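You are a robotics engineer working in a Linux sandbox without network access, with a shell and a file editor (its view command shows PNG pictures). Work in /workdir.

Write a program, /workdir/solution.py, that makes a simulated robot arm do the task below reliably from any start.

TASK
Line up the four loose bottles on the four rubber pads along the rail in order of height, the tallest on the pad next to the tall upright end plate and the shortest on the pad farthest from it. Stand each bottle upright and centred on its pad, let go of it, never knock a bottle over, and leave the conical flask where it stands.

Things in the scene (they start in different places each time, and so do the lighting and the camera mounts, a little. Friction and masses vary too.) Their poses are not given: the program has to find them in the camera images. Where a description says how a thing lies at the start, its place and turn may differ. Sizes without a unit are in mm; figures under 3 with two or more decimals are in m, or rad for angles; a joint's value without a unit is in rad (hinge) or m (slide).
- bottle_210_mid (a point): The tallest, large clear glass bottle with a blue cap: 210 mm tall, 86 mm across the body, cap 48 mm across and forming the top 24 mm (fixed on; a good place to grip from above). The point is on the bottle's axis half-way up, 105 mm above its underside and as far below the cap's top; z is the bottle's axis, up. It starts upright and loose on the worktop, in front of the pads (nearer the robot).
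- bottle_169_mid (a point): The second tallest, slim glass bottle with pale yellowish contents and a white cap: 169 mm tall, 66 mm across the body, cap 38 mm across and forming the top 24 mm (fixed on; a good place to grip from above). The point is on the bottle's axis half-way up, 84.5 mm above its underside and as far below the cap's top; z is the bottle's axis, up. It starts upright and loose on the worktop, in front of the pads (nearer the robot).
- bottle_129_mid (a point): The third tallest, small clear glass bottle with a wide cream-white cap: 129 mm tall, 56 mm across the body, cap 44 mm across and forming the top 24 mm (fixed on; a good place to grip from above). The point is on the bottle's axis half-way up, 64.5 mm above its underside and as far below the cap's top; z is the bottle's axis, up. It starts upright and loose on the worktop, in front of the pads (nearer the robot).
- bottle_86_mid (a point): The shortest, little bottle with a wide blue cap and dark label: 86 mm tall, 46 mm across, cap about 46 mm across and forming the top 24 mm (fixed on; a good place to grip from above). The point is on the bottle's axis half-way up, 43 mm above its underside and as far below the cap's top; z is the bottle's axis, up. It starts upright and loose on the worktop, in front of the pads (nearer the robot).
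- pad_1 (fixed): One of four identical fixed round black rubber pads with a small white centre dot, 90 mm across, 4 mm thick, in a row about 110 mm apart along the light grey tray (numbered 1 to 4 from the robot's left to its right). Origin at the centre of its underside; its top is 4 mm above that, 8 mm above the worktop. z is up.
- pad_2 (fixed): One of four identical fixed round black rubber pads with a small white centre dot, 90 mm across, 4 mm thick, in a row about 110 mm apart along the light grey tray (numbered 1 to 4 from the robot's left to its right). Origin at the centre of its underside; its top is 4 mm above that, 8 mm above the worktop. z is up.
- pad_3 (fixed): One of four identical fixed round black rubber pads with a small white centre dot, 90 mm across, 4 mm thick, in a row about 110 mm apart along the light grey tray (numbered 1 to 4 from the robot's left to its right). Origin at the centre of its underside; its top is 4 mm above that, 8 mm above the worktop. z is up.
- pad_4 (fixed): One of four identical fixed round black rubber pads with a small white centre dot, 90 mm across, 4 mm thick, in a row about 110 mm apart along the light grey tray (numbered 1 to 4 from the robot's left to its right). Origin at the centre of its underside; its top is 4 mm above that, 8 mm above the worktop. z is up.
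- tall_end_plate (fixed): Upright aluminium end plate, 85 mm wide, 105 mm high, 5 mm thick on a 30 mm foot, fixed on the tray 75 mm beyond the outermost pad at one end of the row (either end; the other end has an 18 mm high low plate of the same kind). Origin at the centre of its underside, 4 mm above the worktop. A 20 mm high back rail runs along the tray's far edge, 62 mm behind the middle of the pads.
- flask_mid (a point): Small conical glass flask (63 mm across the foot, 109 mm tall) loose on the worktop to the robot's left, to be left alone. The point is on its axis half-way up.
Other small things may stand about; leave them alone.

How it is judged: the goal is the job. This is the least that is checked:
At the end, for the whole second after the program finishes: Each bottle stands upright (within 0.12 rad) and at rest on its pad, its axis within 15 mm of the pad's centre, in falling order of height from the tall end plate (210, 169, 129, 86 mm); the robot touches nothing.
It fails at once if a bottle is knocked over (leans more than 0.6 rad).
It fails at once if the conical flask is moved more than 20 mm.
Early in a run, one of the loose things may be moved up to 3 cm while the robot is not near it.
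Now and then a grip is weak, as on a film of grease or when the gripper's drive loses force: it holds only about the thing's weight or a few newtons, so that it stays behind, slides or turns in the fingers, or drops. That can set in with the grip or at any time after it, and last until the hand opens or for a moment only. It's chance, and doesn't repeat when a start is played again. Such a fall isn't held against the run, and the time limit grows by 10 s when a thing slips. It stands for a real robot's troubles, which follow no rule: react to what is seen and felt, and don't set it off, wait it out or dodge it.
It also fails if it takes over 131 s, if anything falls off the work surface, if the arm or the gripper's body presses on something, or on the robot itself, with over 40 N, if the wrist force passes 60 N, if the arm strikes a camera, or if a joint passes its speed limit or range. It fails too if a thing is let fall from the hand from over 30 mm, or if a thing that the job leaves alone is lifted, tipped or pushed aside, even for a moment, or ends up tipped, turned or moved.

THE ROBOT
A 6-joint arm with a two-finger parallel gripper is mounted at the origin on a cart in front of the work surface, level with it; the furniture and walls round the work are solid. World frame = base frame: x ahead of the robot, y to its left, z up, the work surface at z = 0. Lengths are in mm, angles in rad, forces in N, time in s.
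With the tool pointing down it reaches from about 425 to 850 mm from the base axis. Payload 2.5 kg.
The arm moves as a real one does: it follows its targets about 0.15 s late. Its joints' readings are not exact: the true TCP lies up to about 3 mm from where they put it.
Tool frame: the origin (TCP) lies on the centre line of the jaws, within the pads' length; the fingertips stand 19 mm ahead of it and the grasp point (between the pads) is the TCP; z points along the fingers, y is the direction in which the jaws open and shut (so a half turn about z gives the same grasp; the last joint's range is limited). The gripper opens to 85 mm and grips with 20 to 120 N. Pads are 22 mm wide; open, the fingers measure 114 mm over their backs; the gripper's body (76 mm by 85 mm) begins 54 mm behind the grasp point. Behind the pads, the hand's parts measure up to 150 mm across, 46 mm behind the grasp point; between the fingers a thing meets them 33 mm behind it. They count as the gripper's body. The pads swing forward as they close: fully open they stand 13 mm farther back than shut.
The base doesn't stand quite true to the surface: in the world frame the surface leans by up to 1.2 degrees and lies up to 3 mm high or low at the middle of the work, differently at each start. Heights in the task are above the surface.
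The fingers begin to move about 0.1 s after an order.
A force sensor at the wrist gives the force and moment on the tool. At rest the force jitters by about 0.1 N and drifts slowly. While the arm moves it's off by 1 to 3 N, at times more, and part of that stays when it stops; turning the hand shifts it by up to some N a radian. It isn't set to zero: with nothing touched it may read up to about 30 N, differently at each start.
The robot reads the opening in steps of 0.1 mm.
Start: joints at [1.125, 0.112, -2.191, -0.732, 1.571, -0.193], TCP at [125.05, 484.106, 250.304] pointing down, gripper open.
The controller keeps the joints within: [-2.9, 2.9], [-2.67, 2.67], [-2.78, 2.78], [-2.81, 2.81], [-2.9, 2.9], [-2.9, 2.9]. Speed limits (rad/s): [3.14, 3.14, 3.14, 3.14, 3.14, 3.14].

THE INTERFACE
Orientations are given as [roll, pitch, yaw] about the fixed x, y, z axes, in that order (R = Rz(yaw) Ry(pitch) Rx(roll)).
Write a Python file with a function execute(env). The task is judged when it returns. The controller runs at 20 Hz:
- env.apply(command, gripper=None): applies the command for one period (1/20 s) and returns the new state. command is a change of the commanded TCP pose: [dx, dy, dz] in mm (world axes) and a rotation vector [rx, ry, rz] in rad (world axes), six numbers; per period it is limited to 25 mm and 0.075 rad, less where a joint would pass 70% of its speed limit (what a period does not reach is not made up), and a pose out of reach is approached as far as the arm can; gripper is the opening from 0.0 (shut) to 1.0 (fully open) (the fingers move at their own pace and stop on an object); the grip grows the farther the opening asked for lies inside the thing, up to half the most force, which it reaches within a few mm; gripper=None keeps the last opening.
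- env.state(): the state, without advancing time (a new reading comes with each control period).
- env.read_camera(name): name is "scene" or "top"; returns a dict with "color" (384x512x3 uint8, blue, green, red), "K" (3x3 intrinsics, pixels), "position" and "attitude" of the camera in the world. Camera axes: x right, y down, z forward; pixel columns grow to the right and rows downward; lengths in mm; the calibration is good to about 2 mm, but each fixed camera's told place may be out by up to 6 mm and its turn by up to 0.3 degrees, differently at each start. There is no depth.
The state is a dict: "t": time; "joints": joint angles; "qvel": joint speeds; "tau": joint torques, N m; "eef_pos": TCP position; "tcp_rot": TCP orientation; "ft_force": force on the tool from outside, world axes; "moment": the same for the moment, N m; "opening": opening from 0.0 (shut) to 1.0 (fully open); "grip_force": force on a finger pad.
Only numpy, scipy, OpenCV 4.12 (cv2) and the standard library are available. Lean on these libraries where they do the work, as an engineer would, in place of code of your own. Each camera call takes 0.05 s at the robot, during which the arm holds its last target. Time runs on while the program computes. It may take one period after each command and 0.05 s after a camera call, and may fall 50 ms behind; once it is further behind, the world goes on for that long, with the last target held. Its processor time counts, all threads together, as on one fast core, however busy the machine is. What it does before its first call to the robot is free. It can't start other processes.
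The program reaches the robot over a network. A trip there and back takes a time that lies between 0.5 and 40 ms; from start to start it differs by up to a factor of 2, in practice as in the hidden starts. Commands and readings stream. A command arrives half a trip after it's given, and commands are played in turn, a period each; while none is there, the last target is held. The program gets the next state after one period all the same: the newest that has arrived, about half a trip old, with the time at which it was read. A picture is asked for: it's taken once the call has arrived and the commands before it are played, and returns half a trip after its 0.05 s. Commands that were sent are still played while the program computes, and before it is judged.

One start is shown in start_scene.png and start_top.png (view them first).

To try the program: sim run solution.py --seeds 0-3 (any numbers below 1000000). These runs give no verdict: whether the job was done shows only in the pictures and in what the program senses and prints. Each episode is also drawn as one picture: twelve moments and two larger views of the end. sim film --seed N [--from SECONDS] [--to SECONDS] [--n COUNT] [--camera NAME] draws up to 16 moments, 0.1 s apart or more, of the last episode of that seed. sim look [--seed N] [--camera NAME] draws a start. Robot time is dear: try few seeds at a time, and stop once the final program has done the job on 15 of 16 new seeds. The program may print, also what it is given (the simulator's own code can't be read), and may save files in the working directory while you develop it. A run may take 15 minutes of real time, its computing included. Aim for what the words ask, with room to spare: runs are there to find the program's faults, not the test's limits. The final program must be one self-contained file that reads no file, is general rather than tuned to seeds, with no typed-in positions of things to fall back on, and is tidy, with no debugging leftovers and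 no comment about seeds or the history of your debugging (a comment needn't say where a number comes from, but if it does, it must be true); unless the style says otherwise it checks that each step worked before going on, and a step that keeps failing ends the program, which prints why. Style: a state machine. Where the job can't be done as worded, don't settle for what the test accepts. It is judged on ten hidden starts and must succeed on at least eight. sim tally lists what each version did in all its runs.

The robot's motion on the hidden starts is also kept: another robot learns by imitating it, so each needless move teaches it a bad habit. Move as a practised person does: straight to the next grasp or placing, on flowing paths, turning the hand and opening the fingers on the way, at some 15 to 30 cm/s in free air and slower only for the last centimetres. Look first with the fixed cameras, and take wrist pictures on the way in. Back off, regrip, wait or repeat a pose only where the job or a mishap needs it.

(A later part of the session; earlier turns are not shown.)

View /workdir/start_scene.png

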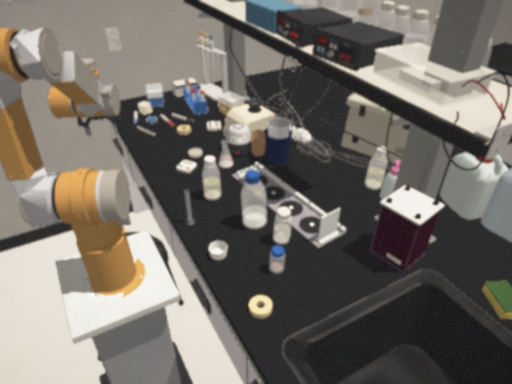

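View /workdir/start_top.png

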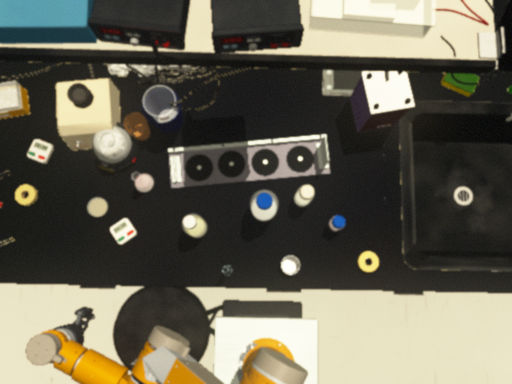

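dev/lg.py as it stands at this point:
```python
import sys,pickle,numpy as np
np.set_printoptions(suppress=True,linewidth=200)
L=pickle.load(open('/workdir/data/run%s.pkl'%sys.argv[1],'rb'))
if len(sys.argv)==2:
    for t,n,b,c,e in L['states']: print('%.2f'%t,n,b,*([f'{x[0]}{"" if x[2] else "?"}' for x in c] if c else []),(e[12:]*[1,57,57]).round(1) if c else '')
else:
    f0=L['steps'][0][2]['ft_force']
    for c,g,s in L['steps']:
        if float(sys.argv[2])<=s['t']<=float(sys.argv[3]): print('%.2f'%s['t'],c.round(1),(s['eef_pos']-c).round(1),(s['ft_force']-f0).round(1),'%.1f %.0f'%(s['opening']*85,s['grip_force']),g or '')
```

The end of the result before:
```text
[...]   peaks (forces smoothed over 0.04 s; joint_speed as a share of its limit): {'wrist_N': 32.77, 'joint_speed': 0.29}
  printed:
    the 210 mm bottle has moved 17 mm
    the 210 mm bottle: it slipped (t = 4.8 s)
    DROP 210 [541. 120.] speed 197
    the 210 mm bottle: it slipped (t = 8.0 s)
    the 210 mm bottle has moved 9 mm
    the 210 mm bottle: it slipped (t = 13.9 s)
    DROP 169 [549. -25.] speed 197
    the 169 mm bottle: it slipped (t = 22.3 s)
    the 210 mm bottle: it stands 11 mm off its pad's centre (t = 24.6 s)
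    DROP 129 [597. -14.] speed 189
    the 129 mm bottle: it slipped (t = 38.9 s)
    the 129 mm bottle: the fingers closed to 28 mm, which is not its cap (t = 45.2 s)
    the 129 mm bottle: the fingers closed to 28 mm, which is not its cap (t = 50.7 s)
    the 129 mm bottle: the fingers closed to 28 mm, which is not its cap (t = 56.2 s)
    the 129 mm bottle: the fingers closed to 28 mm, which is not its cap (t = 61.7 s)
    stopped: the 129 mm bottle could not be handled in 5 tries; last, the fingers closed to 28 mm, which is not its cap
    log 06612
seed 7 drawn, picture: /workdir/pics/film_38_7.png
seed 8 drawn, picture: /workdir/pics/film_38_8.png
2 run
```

```bash
cd /workdir/dev && python3 lg.py 14798; python3 lg.py 14798 38.0 39.3;  python3 lg.py 06612 | tail -22;  python3 lg.py 06612 38.4 39.6; cd ..; sim film --seed 7 --from 38.1 --to 39.7 --n 16; sim film --seed 8 --from 38.5 --to 40.1 --n 16
```

```text
0.00 survey None 
0.13 choose None [468.5  14.3] [ 471.6 -112.8] [ 514.4 -362.6] [483.6 234. ] [-0.6  0.3  0.8]
0.13 reach 210 [468.5  14.3] [ 471.6 -112.8] [ 514.4 -362.6] [483.6 234. ] [-0.6  0.3  0.8]
3.62 grip 210 [470.9  15. ] [ 474.  -112.2] [ 516.9 -362.1] [486.1 234.8] [-0.7  0.3  0.8]
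4.16 carry 210 [471.1  15. ] [ 474.1 -112.3] [ 517.  -362.9] [509.  243.6] [-0.7  0.3  0.8]
5.56 set_down 210 [471.1  15. ] [ 474.1 -112.3] [ 517.  -362.9] [509.  243.6] [-0.7  0.3  0.8]
5.86 let_go 210 [471.1  15. ] [ 474.1 -112.3] [ 517.  -362.9] [509.  243.6] [-0.7  0.3  0.8]
6.16 stand_back 210 [556.4 102.7]? [ 474.1 -112.3] [ 517.  -362.9] [509.  243.6] [-0.7  0.3  0.8]
8.15 choose 210 [527.5 111.9] [ 474.1 -112.3] [ 517.  -362.9] [509.1 243.1] [-0.4  0.2  0.8]
8.15 reach 210 [527.5 111.9] [ 474.1 -112.3] [ 517.  -362.9] [509.1 243.1] [-0.4  0.2  0.8]
10.22 grip 210 [527.5 111.9] [ 474.1 -112.3] [ 517.  -362.9] [509.1 243.1] [-0.4  0.2  0.8]
10.76 carry 210 [528.1 112. ] [ 474.6 -112.3] [ 517.4 -363. ] [509.7 243.1] [-0.4  0.2  0.8]
11.11 set_down 210 [528.1 112. ] [ 474.6 -112.3] [ 517.4 -363. ] [509.7 243.1] [-0.4  0.2  0.8]
11.26 regrip 210 [528.1 112. ] [ 474.6 -112.3] [ 517.4 -363. ] [509.7 243.1] [-0.4  0.2  0.8]
11.88 grip 210 [528.1 112. ] [ 474.6 -112.3] [ 517.4 -363. ] [509.7 243.1] [-0.4  0.2  0.8]
12.42 carry 210 [528. 112.] [ 474.4 -112.3] [ 517.4 -363.1] [509.5 243.1] [-0.4  0.2  0.8]
14.32 release 210 [528. 112.] [ 474.4 -112.3] [ 517.4 -363.1] [509.5 243.1] [-0.4  0.2  0.8]
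14.60 choose 210 [617.6 161.6]? [ 474.4 -112.2] [ 517.3 -362.8] [509.6 242.8] [-0.4  0.2  0.9]
14.60 reach 169 [617.6 161.6]? [ 474.4 -112.2] [ 517.3 -362.8] [509.6 242.8] [-0.4  0.2  0.9]
17.17 grip 169 [617.6 161.6]? [ 474.4 -112.2] [ 517.3 -362.8] [509.6 242.8] [-0.4  0.2  0.9]
17.76 carry 169 [629.8 159.3] [ 474.5 -112.2] [ 517.5 -362.9] [509.5 242.7] [-0.4  0.2  0.9]
18.31 set_down 169 [629.8 159.3] [ 474.5 -112.2] [ 517.5 -362.9] [509.5 242.7] [-0.4  0.2  0.9]
18.41 regrip 169 [629.8 159.3] [ 474.5 -112.2] [ 517.5 -362.9] [509.5 242.7] [-0.4  0.2  0.9]
19.32 grip 169 [629.8 159.3] [ 474.5 -112.2] [ 517.5 -362.9] [509.5 242.7] [-0.4  0.2  0.9]
19.92 carry 169 [629.7 159.4] [ 474.5 -112.3] [ 517.5 -362.9] [509.5 243.1] [-0.4  0.2  0.9]
21.17 set_down 169 [629.7 159.4] [ 474.5 -112.3] [ 517.5 -362.9] [509.5 243.1] [-0.4  0.2  0.9]
21.47 let_go 169 [629.7 159.4] [ 474.5 -112.3] [ 517.5 -362.9] [509.5 243.1] [-0.4  0.2  0.9]
21.77 stand_back 169 [629.7 159.4] [535.3 -45.1]? [ 517.5 -362.9] [509.5 243.1] [-0.4  0.2  0.9]
23.66 choose 169 [629.6 159.5] [515.2 -36.2] [ 517.4 -362.9] [509.5 243.1] [-0.3  0.2  0.8]
23.66 reach 210 [629.6 159.5] [515.2 -36.2] [ 517.4 -362.9] [509.5 243.1] [-0.3  0.2  0.8]
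25.52 grip 210 [629.6 159.5] [515.2 -36.2] [ 517.4 -362.9] [509.5 243.1] [-0.3  0.2  0.8]
26.06 carry 210 [629.4 159.5] [515.3 -36.2] [ 517.4 -362.9] [509.4 242.5] [-0.3  0.2  0.9]
27.46 release 210 [629.4 159.5] [515.3 -36.2] [ 517.4 -362.9] [509.4 242.5] [-0.3  0.2  0.9]
27.75 choose 210 [616.2 161.6]? [515.3 -36.3] [ 517.5 -362.9] [509.5 242.8] [-0.3  0.2  0.9]
27.75 reach 169 [616.2 161.6]? [515.3 -36.3] [ 517.5 -362.9] [509.5 242.8] [-0.3  0.2  0.9]
29.97 grip 169 [616.2 161.6]? [515.3 -36.3] [ 517.5 -362.9] [509.5 242.8] [-0.3  0.2  0.9]
30.56 carry 169 [617.4 160.4] [515.3 -36.3] [ 517.5 -363. ] [509.  242.9] [-0.3  0.2  0.9]
32.46 release 169 [617.4 160.4] [515.3 -36.3] [ 517.5 -363. ] [509.  242.9] [-0.3  0.2  0.9]
32.75 choose 169 [617.3 160.5] [613.1  47.5]? [ 517.4 -362.9] [509.1 242.9] [-0.3  0.2  0.9]
32.75 reach 129 [617.3 160.5] [613.1  47.5]? [ 517.4 -362.9] [509.1 242.9] [-0.3  0.2  0.9]
35.67 grip 129 [617.3 160.5] [613.1  47.5]? [ 517.4 -362.9] [509.1 242.9] [-0.3  0.2  0.9]
36.20 carry 129 [617.1 160.4] [625.1  45.6] [ 517.3 -363. ] [509.3 242.7] [-0.3  0.2  0.9]
38.50 set_down 129 [617.1 160.4] [625.1  45.6] [ 517.3 -363. ] [509.3 242.7] [-0.3  0.2  0.9]
38.75 let_go 129 [617.1 160.4] [625.1  45.6] [ 517.3 -363. ] [509.3 242.7] [-0.3  0.2  0.9]
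39.05 stand_back 129 [617.1 160.4] [625.1  45.6] [570.7 -98.8]? [509.3 242.7] [-0.3  0.2  0.9]
41.04 choose 129 [617.5 160.4] [625.   45.7] [ 483.4 -149.3] [509.3 242.7] [-0.3  0.2  0.9]
41.04 reach 169 [617.5 160.4] [625.   45.7] [ 483.4 -149.3] [509.3 242.7] [-0.3  0.2  0.9]
43.16 grip 169 [617.5 160.4] [625.   45.7] [ 483.4 -149.3] [509.3 242.7] [-0.3  0.2  0.9]
43.75 carry 169 [616.9 160.3] [624.9  45.7] [ 483.3 -149.3] [509.2 242.7] [-0.3  0.2  0.9]
45.10 release 169 [616.9 160.3] [624.9  45.7] [ 483.3 -149.3] [509.2 242.7] [-0.3  0.2  0.9]
45.39 choose 169 [617.1 160.3] [614.  47.]? [ 483.3 -149.3] [509.1 242.7] [-0.3  0.2  0.9]
45.39 reach 129 [617.1 160.3] [614.  47.]? [ 483.3 -149.3] [509.1 242.7] [-0.3  0.2  0.9]
47.66 grip 129 [617.1 160.3] [614.  47.]? [ 483.3 -149.3] [509.1 242.7] [-0.3  0.2  0.9]
48.79 let_go 129 [617.2 160.3] [614.  47.]? [ 483.2 -149.1] [509. 243.] [-0.3  0.2  0.9]
49.14 stand_back 129 [617.2 160.3] [614.  47.]? [ 483.3 -149.3]? [509. 243.] [-0.3  0.2  0.9]
38.00 [ 557.5 -109.6  141.6] [-20.4 -23.9   2.8] [-0.7  0.  -0.5] 43.1 58 
38.05 [ 564.2 -102.3  141.3] [-20.7 -23.7   2.7] [-0.3 -0.9 -1.2] 43.1 58 
38.10 [570.3 -95.6 141.1] [-20.4 -23.    2.7] [-1.3 -0.2 -0.5] 43.1 58 0.5540377462460393
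38.15 [575.4 -90.1 140.9] [-18.9 -21.2   2.5] [ 0.3  0.6 -0.9] 43.1 58 
38.20 [579.5 -85.4 140.7] [-16.6 -18.7   2.4] [-0.3  1.  -0.6] 46.2 4 
38.25 [574.1 -91.5 141.5] [-5.3 -6.1  1.4] [0.1 0.5 0.2] 47.0 0 0.32941176470588235
38.30 [568.7 -97.6 142.3] [5.1 5.4 0.8] [1.8 2.  1.5] 47.0 0 
38.35 [568.7 -97.6 142.3] [6.3 7.4 0.8] [2.2 2.9 0.7] 43.6 0 
38.40 [568.7 -97.6 142.3] [4.8 4.5 1.2] [2.8 0.7 1.1] 39.7 60 
38.45 [568.7 -97.6 142.3] [2.5 1.8 0.7] [ 1.3 -1.3  1.7] 39.7 60 
38.50 [568.7 -97.6 142.3] [1.2 0.8 0.6] [ 1.3 -0.1  1.7] 39.7 60 
38.55 [568.7 -97.6 140.3] [0.6 0.2 2.5] [ 2.  -0.2  2. ] 39.7 60 
38.60 [568.7 -97.6 138.3] [ 0.5 -0.1  4.5] [ 1.9 -0.1  2.2] 39.7 60 
38.65 [568.7 -97.6 136.3] [ 0.6 -0.2  6.5] [0.3 0.3 4.1] 39.7 60 
38.70 [568.7 -97.6 134.3] [ 1.2 -0.5  8.4] [-4.9  0.8 15.2] 39.7 62 
38.75 [568.7 -97.6 142.2] [ 2.  -1.2  0.4] [-11.4   1.4  28.2] 39.7 64 
38.80 [568.7 -97.6 142.2] [ 2.6 -1.7  0.3] [-14.9   2.   36.5] 39.7 65 1.0
38.85 [568.7 -97.6 142.2] [ 2.  -1.4  0.4] [-9.8  1.3 24.5] 39.7 63 1.0
38.90 [568.7 -97.6 142.2] [ 0.8 -0.6 -0.3] [ 0.8 -0.7  1.6] 43.2 0 1.0
38.95 [568.7 -97.6 142.2] [-1.1 -0.1 -2. ] [-1.4  0.6 -1.9] 50.3 0 1.0
39.00 [568.7 -97.6 142.2] [-0.9 -0.1 -1.5] [-0.1 -0.2  0.2] 57.7 0 1.0
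39.05 [568.7 -97.6 142.2] [-0.7 -0.1 -1. ] [ 0.2 -0.   0.4] 64.9 0 1.0
39.10 [568.7 -97.6 143.6] [-1.  -0.1 -2.7] [-0.   0.3 -0.1] 71.9 0 
39.15 [568.7 -97.6 146.6] [-1.1  0.  -5.7] [0.3 0.2 0. ] 78.6 0 
39.20 [568.7 -97.6 151.5] [ -1.2   0.1 -10.2] [-0.   0.1 -0. ] 84.3 0 
39.25 [568.7 -97.6 158. ] [ -1.4   0.1 -15.2] [ 0.1 -0.3 -1. ] 85.0 0 
39.30 [568.7 -97.6 166.2] [ -1.4   0.2 -20.4] [-0.4  0.4 -0.5] 85.0 0 
36.66 carry 129 [588.7 188.5] [614.6  78.4] [409.9 174.6] [ 408.2 -283.1] [ 0.1 -0.  -0.3]
38.86 set_down 129 [588.7 188.5] [614.6  78.4] [409.9 174.6] [ 408.2 -283.1] [ 0.1 -0.  -0.3]
39.11 let_go 129 [588.7 188.5] [614.6  78.4] [409.9 174.6] [ 408.2 -283.1] [ 0.1 -0.  -0.3]
39.41 stand_back 129 [588.7 188.5] [614.6  78.4] [593.6 -12.8]? [ 408.2 -283.1] [ 0.1 -0.  -0.3]
41.61 choose 129 [588.6 188.3] [614.6  78.4] [ 460.4 -133.4] [ 408.  -283.4] [ 0.1 -0.  -0.3]
41.61 reach 129 [588.6 188.3] [614.6  78.4] [ 460.4 -133.4] [ 408.  -283.4] [ 0.1 -0.  -0.3]
44.08 grip 129 [588.6 188.3] [614.6  78.4] [ 460.4 -133.4] [ 408.  -283.4] [ 0.1 -0.  -0.3]
45.23 let_go 129 [588.8 188.6] [614.6  78.4] [ 460.5 -133.5] [ 408.1 -283.4] [ 0.1 -0.  -0.2]
45.58 stand_back 129 [588.8 188.6] [614.6  78.4] [ 460.4 -133.5]? [ 408.1 -283.4] [ 0.1 -0.  -0.2]
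47.53 choose 129 [588.2 188.3] [614.6  78.4] [ 458.7 -131.5] [ 407.9 -283.4] [ 0.1 -0.  -0.2]
47.53 reach 129 [588.2 188.3] [614.6  78.4] [ 458.7 -131.5] [ 407.9 -283.4] [ 0.1 -0.  -0.2]
49.56 grip 129 [588.2 188.3] [614.6  78.4] [ 458.7 -131.5] [ 407.9 -283.4] [ 0.1 -0.  -0.2]
50.73 let_go 129 [588.8 188.5] [614.7  78.4] [ 458.8 -131.5] [ 408.  -283.2] [ 0.1 -0.  -0.2]
51.08 stand_back 129 [588.8 188.5] [614.7  78.4] [ 458.7 -131.5]? [ 408.  -283.2] [ 0.1 -0.  -0.2]
53.03 choose 129 [588.8 188.4] [614.7  78.4] [ 459.1 -131.5] [ 408.  -283.3] [ 0.1 -0.  -0.2]
53.03 reach 129 [588.8 188.4] [614.7  78.4] [ 459.1 -131.5] [ 408.  -283.3] [ 0.1 -0.  -0.2]
55.07 grip 129 [588.8 188.4] [614.7  78.4] [ 459.1 -131.5] [ 408.  -283.3] [ 0.1 -0.  -0.2]
56.22 let_go 129 [588.9 188.4] [614.7  78.4] [ 459.2 -131.5] [ 408.5 -283.2] [ 0.1 -0.  -0.2]
56.57 stand_back 129 [588.9 188.4] [614.7  78.4] [ 459.1 -131.5]? [ 408.5 -283.2] [ 0.1 -0.  -0.2]
58.52 choose 129 [588.8 188.4] [614.7  78.4] [ 459.1 -131.9] [ 408.4 -283.4] [ 0.1 -0.  -0.2]
58.52 reach 129 [588.8 188.4] [614.7  78.4] [ 459.1 -131.9] [ 408.4 -283.4] [ 0.1 -0.  -0.2]
60.54 grip 129 [588.8 188.4] [614.7  78.4] [ 459.1 -131.9] [ 408.4 -283.4] [ 0.1 -0.  -0.2]
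38.41 [587.9 -10.8 142.5] [-33.   10.7  -1.2] [ 1.1 -0.6 -1.1] 43.1 57 
38.46 [596.9 -13.7 142.2] [-32.6  10.4  -1.4] [-0.2 -0.8 -1.7] 43.1 57 0.5540377462460393
38.51 [604.3 -16.1 142. ] [-30.6   9.7  -1.7] [ 0.6  0.8 -2.8] 43.1 57 
38.56 [610.4 -18.1 141.9] [-27.5   8.6  -2. ] [ 1.6  0.7 -2.1] 45.6 6 
38.61 [601.4 -15.3 141.2] [-9.8  2.9 -1.5] [-0.1  0.6  0.3] 47.0 0 0.32941176470588235
38.66 [592.5 -12.5 140.6] [ 6.8 -2.5 -0.7] [2.4 0.4 0.6] 47.0 0 
38.71 [592.5 -12.5 140.6] [ 9.3 -4.  -0.8] [ 2.5 -1.7  0.5] 44.7 0 
38.76 [592.5 -12.5 140.6] [ 7.1 -3.  -0.4] [ 3.5 -0.2  2. ] 40.7 59 
38.81 [592.5 -12.5 140.6] [ 3.4 -1.8 -0.5] [ 2.6 -0.7  5.1] 40.7 59 
38.86 [592.5 -12.5 140.6] [ 1.2 -1.3 -0.4] [ 2.8 -1.5  4.7] 40.7 59 
38.91 [592.5 -12.5 138.6] [ 0.2 -0.9  1.6] [ 2.4 -1.3  3.9] 40.7 59 
38.96 [592.5 -12.5 136.6] [-0.1 -0.7  3.6] [ 2.3 -0.9  3.6] 40.7 59 
39.01 [592.5 -12.5 134.6] [-0.1 -0.6  5.6] [ 1.2 -0.9  3.6] 40.7 59 
39.06 [592.5 -12.5 132.6] [ 0.4 -0.4  7.5] [-2.9  0.3 11.8] 40.7 61 
39.11 [592.5 -12.5 139.5] [ 1.1 -0.3  0.3] [-9.   1.5 23.7] 40.7 65 
39.16 [592.5 -12.5 139.5] [ 1.9 -0.2  0.1] [-14.7   2.9  35. ] 40.7 68 1.0
39.21 [592.5 -12.5 139.5] [ 1.6 -0.1  0.1] [-11.2   1.9  26.5] 40.7 66 1.0
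39.26 [592.5 -12.5 139.5] [ 0.9 -0.1 -0.2] [ 0.7 -1.2  5.6] 43.1 3 1.0
39.31 [592.5 -12.5 139.5] [-1.4  0.2 -2.4] [-1.1 -0.5 -1.2] 50.2 0 1.0
39.36 [592.5 -12.5 139.5] [-1.9  0.6 -2.9] [-0.2  0.3 -0.7] 57.4 0 1.0
39.41 [592.5 -12.5 139.5] [-1.4  0.3 -2.1] [-0.  -0.5  0.5] 64.6 0 1.0
39.46 [592.5 -12.5 140.9] [-1.5  0.3 -3.3] [ 0.  -0.4 -0.4] 71.6 0 
39.51 [592.5 -12.5 143.9] [-1.6  0.5 -6.4] [ 0.1  0.2 -0.5] 78.3 0 
39.56 [592.5 -12.5 148.5] [ -1.5   0.3 -10.4] [ 0.2 -0.8 -0.3] 84.2 0 
picture: /workdir/pics/part_9_7.png
picture: /workdir/pics/part_10_8.png
```

View /workdir/pics/part_9_7.png

```bash
cd /workdir/dev && python3 lg.py 14798 5.2 6.2; echo; python3 lg.py 14798 13.9 14.7; echo;  python3 lg.py 14798 27.1 27.8; echo; python3 lg.py 14798 32.1 32.8; echo;  python3 lg.py 14798 44.8 45.4; python3 lg.py 14798 20.9 21.8
```

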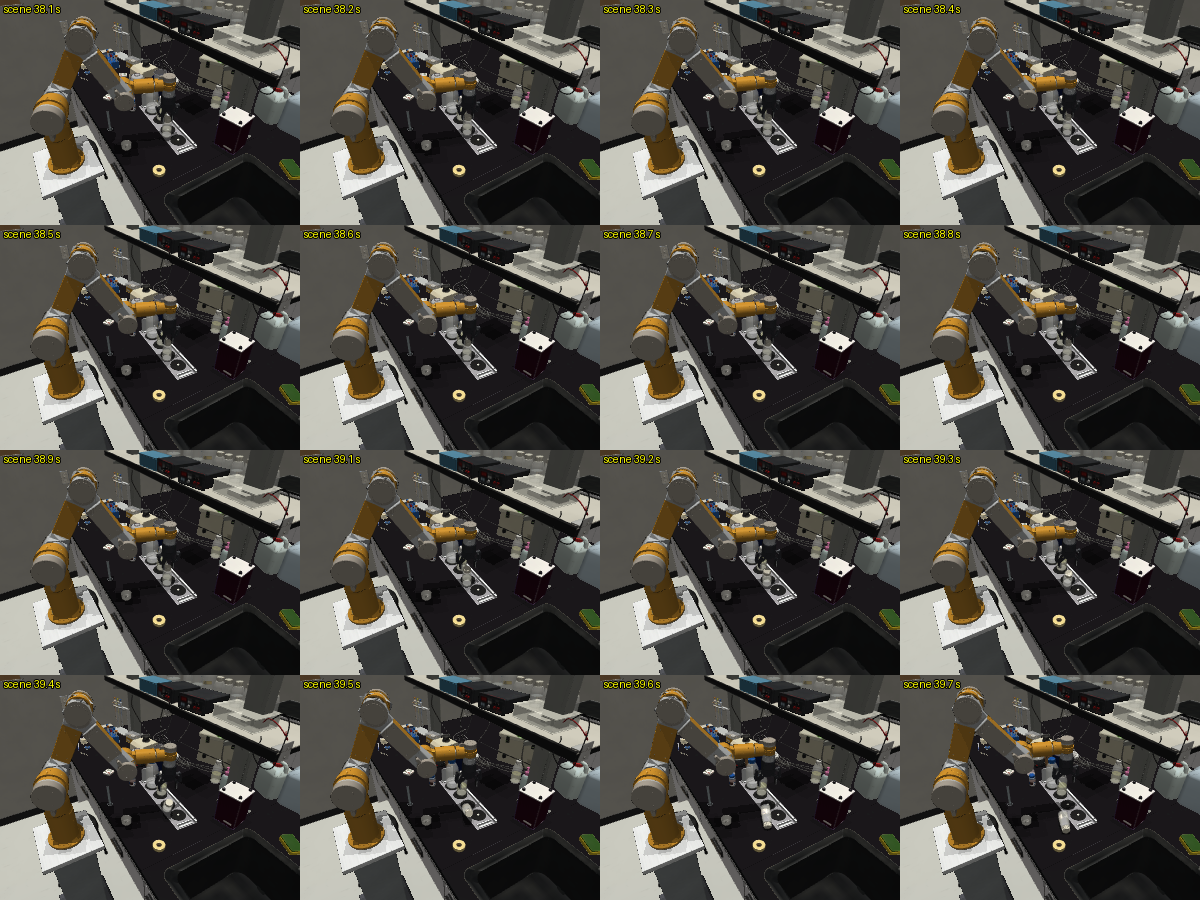

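```text
5.21 [562.8 108.5 228.3] [-23.1 -21.9  -0.6] [ 0.4 -0.7 -4.9] 45.5 60 
5.26 [569.8 115.6 227.6] [-23.1 -21.9  -0.6] [-0.1 -0.4 -0.7] 48.6 0 
5.31 [562.2 108.5 227.4] [-7.8 -7.7  0.2] [-0.6 -1.5 -0.3] 49.4 0 0.3764705882352941
5.36 [554.7 101.4 227.2] [6.6 6.6 0.6] [ 3.1  4.2 -0.6] 49.4 0 
5.41 [554.7 101.4 227.2] [ 7.8  8.4 -0.5] [-1.6  3.3  7.3] 46.0 10 
5.46 [554.7 101.4 227.2] [ 5.7  5.8 -0.1] [1.9 0.3 4.3] 42.8 60 
5.51 [554.7 101.4 227.2] [ 2.8  3.  -0.2] [ 1.7 -0.2  2.7] 42.8 60 
5.56 [554.7 101.4 227.2] [ 0.7  1.6 -0.5] [0.4 0.4 1.5] 42.8 60 
5.61 [554.7 101.4 225.2] [-0.4  0.9  1. ] [ 0.6  0.4 -2.1] 42.7 61 
5.66 [554.7 101.4 223.2] [-1.2  0.6  2.2] [-0.7  0.9 -0.7] 42.7 61 
5.71 [554.7 101.4 221.2] [-1.1  0.5  4.3] [-1.2  0.6 -1.1] 42.7 61 
5.76 [554.7 101.4 219.2] [-0.5  0.7  6.1] [-3.2  1.8  4. ] 42.7 61 
5.81 [554.7 101.4 217.2] [0.5 1.  8.1] [-6.9  2.  13.1] 42.7 62 
5.86 [554.7 101.4 224.8] [1.7 1.3 0.6] [-10.3   2.7  23.1] 42.7 63 
5.91 [554.7 101.4 224.8] [2.6 1.7 0.6] [-11.2   3.1  28.2] 42.7 64 1.0
5.96 [554.7 101.4 224.8] [2.1 1.4 0.6] [-9.7  2.3 21.1] 42.7 63 1.0
6.01 [554.7 101.4 224.8] [ 0.8  0.8 -0.2] [-0.5  1.   2.9] 46.2 0 1.0
6.06 [554.7 101.4 224.8] [-0.8 -0.2 -2.1] [-1.3 -0.8 -2. ] 53.3 0 1.0
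6.11 [554.7 101.4 224.8] [-0.9 -0.  -2. ] [-0.6  0.2 -0.7] 60.7 0 1.0
6.16 [554.7 101.4 224.8] [-0.6 -0.2 -1.4] [-0.2 -0.   0.1] 67.8 0 1.0

13.92 [615.2 161.1 214.4] [-1.9 -0.8  2.7] [ 0.2 -0.1 -5. ] 47.8 58 
13.97 [615.3 161.1 213.3] [-1.3 -0.6  2.9] [ 0.2  0.1 -4.9] 47.8 58 
14.02 [615.4 161.2 212.2] [-0.9 -0.4  3. ] [-0.1 -0.1 -4.8] 47.8 58 
14.07 [615.4 161.2 211.1] [-0.6 -0.3  3.1] [-0.3 -0.1 -4.7] 47.8 58 
14.12 [615.4 161.2 210. ] [-0.2 -0.1  3.3] [-0.3  0.3 -4.7] 47.8 58 
14.17 [615.4 161.2 208.9] [ 0.3 -0.   3.8] [-0.1 -0.2 -4.4] 47.8 58 
14.22 [615.4 161.2 207.8] [0.7 0.  4.2] [-0.9  0.2 -3.8] 47.8 58 
14.27 [615.4 161.2 206.7] [1.1 0.3 5. ] [-2.4  0.4  0.8] 47.8 56 
14.32 [615.4 161.2 211.3] [1.8 0.4 0.7] [-1.3 -0.3  3.5] 47.6 57 
14.37 [615.4 161.2 211.3] [2.2 0.4 0.6] [-2.1  0.3  8.6] 47.6 56 1.0
14.55 [615.4 161.2 211.3] [ 0.4 -0.  -0.9] [ 0.2  0.3 -0.6] 62.9 0 1.0
14.60 [615.4 161.2 211.3] [ 0.4  0.  -0.6] [-0.1  0.2  0. ] 70.0 0 1.0
14.65 [615.4 161.2 212.6] [ 0.3 -0.1 -1.8] [-0.2 -0.2 -0. ] 76.7 0 
14.70 [615.4 161.2 215.6] [ 0.1 -0.  -4.8] [-0.2  0.1 -0.1] 83.2 0 

27.11 [615.1 161.  216.9] [-0.1 -0.1  4.6] [-0.1 -0.5 -4.5] 45.6 58 
27.16 [615.1 161.  215.7] [-0.  -0.1  4.3] [-0.2 -0.4 -4.6] 45.6 58 
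27.21 [615.1 161.  214.5] [ 0. -0.  4.] [ 0.4 -0.3 -4.7] 45.6 58 
27.26 [615.1 161.  213.4] [ 0.1 -0.   3.8] [ 0.3 -0.1 -4.5] 45.6 58 
27.31 [615.1 161.  212.3] [ 0.1 -0.   3.6] [ 0.1 -0.2 -4.9] 45.6 58 
27.36 [615.1 161.  211.2] [ 0.1 -0.   3.5] [-0.3 -0.1 -4.7] 45.6 58 
27.41 [615.1 161.  210.1] [0.2 0.1 3.6] [-2.7 -0.3  2.5] 45.6 60 
27.46 [615.1 161.  213.3] [0.7 0.3 0.5] [-2.2 -0.7  1.9] 45.6 60 
27.51 [615.1 161.  213.3] [1.1 0.6 0.4] [-4.6  0.9  6.4] 45.6 61 1.0
27.70 [615.1 161.  213.3] [ 0.6  0.1 -0.3] [ 0.2 -0.   0.5] 62.3 0 1.0
27.75 [615.1 161.  213.3] [ 0.4  0.2 -0.2] [-0.5  0.   0.3] 69.4 0 1.0
27.80 [615.1 161.  214.7] [ 0.2 -0.1 -2. ] [-0.  -0.4 -0. ] 76.1 0 

32.11 [611.5  46.7 174.1] [-2.7 -1.5  3. ] [-0.7  0.1 -3.4] 38.6 57 
32.16 [611.8  46.9 172.9] [-2.3 -1.1  2.7] [-0.5  0.2 -4.6] 38.6 57 
32.21 [611.9  47.  171.8] [-1.7 -0.8  2.8] [-0.4  0.1 -3.9] 38.6 57 
32.26 [612.   47.1 170.7] [-1.2 -0.6  2.9] [-0.  -0.1 -4. ] 38.6 57 
32.31 [612.1  47.2 169.6] [-0.9 -0.4  2.9] [-0.3  0.4 -3.7] 38.6 57 
32.36 [612.1  47.2 168.5] [-0.6 -0.3  3. ] [-0.5  0.1 -3.8] 38.6 57 
32.41 [612.1  47.2 167.4] [-0.3 -0.1  3.2] [-1.4  0.   0.3] 38.6 56 
32.46 [612.1  47.2 170.2] [0.4 0.1 0.4] [-3.4  1.   3.8] 38.6 55 
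32.51 [612.1  47.2 170.2] [0.9 0.3 0.3] [-4.6  1.5  7.7] 38.5 55 1.0
32.70 [612.1  47.2 170.2] [0.9 0.  0. ] [-0.1 -0.   0.4] 55.3 0 1.0
32.75 [612.1  47.2 170.2] [ 0.6  0.1 -0.1] [ 0.1 -0.   0.2] 62.7 0 1.0
32.80 [612.1  47.2 171.6] [ 0.4 -0.  -1.7] [-0.1 -0.4 -0.1] 69.6 0 

44.80 [612.   47.1 170.7] [ 0.4 -0.4  3.8] [-0.   0.1 -4.1] 37.7 57 
44.85 [611.9  47.1 169.6] [ 0.3 -0.4  3.6] [-0.2  0.4 -3.7] 37.7 57 
44.90 [611.9  47.1 168.5] [ 0.2 -0.4  3.5] [-0.3  0.1 -3.7] 37.7 57 
44.95 [611.9  47.1 167.4] [ 0.2 -0.3  3.5] [-0.8 -0.2 -4. ] 37.7 57 
45.00 [611.9  47.1 166.3] [ 0.6 -0.3  4.2] [-2.2  0.1 -0.1] 37.7 60 
45.05 [611.9  47.1 165.2] [ 1.2 -0.3  5.2] [-5.3 -0.2  7.4] 37.7 64 
45.10 [611.9  47.1 170. ] [ 1.7 -0.3  0.4] [-8.2 -0.5 14.2] 37.7 68 
45.15 [611.9  47.1 170. ] [ 2.1 -0.2  0.4] [-9.7 -0.4 18.2] 37.7 70 1.0
45.34 [611.9  47.1 170. ] [ 0.6 -0.  -0.6] [ 0.2  0.4 -0.1] 54.5 0 1.0
45.39 [611.9  47.1 170. ] [ 0.5 -0.1 -0.3] [-0.2 -0.2  0.4] 61.7 0 1.0
20.92 [539.2 -36.9 187.4] [-6.9 -8.   0.5] [-0.5 -0.1  1. ] 41.0 0 0.25882352941176473
20.97 [532.5 -44.3 187.4] [6.1 6.3 0.6] [1.9 1.5 1. ] 41.0 0 
21.02 [532.5 -44.3 187.4] [7.5 8.9 0.1] [0.8 2.7 2.9] 37.6 5 
21.07 [532.5 -44.3 187.4] [5.8 5.9 0.6] [ 1.7 -0.3  3.4] 33.4 59 
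21.12 [532.5 -44.3 187.4] [3.2 2.9 0.4] [ 1.4 -0.6  3. ] 33.2 59 
21.17 [532.5 -44.3 187.4] [ 1.3  1.4 -0.1] [ 1.4 -0.3  1. ] 33.2 59 
21.22 [532.5 -44.3 185.4] [-0.4  0.7  0.8] [-1.2 -1.6  4.6] 33.1 60 
21.27 [532.5 -44.3 183.4] [-0.6  0.3  2.8] [-0.4 -0.3  1.5] 33.1 60 
21.32 [532.5 -44.3 181.4] [-0.5  0.2  4.9] [-0.9  0.1  0.2] 33.1 60 
21.37 [532.5 -44.3 179.4] [ 0.3 -0.   6.8] [-2.2  0.8  6.3] 33.1 60 
21.42 [532.5 -44.3 177.4] [ 1.5 -0.4  8.8] [-4.4  0.5 14.3] 33.1 61 
21.47 [532.5 -44.3 185.7] [ 2.8 -0.8  0.4] [-6.5  0.7 22.2] 33.1 62 
21.52 [532.5 -44.3 185.7] [ 3.8 -1.1  0.4] [-6.6  0.7 28.2] 33.1 62 1.0
21.57 [532.5 -44.3 185.7] [ 3.  -1.   0.4] [-4.9  0.4 18.4] 33.1 61 1.0
21.62 [532.5 -44.3 185.7] [ 1.3 -0.3 -0.2] [ 0.2 -0.2  1.7] 36.7 0 1.0
21.67 [532.5 -44.3 185.7] [-0.7  0.1 -1.9] [-0.5  0.6 -1.8] 43.9 0 1.0
21.72 [532.5 -44.3 185.7] [-0.6  0.1 -1.5] [-0.3 -0.4 -0.5] 51.2 0 1.0
21.77 [532.5 -44.3 185.7] [-0.4 -0.  -0.9] [-0.2 -0.1  0.7] 58.5 0 1.0
```

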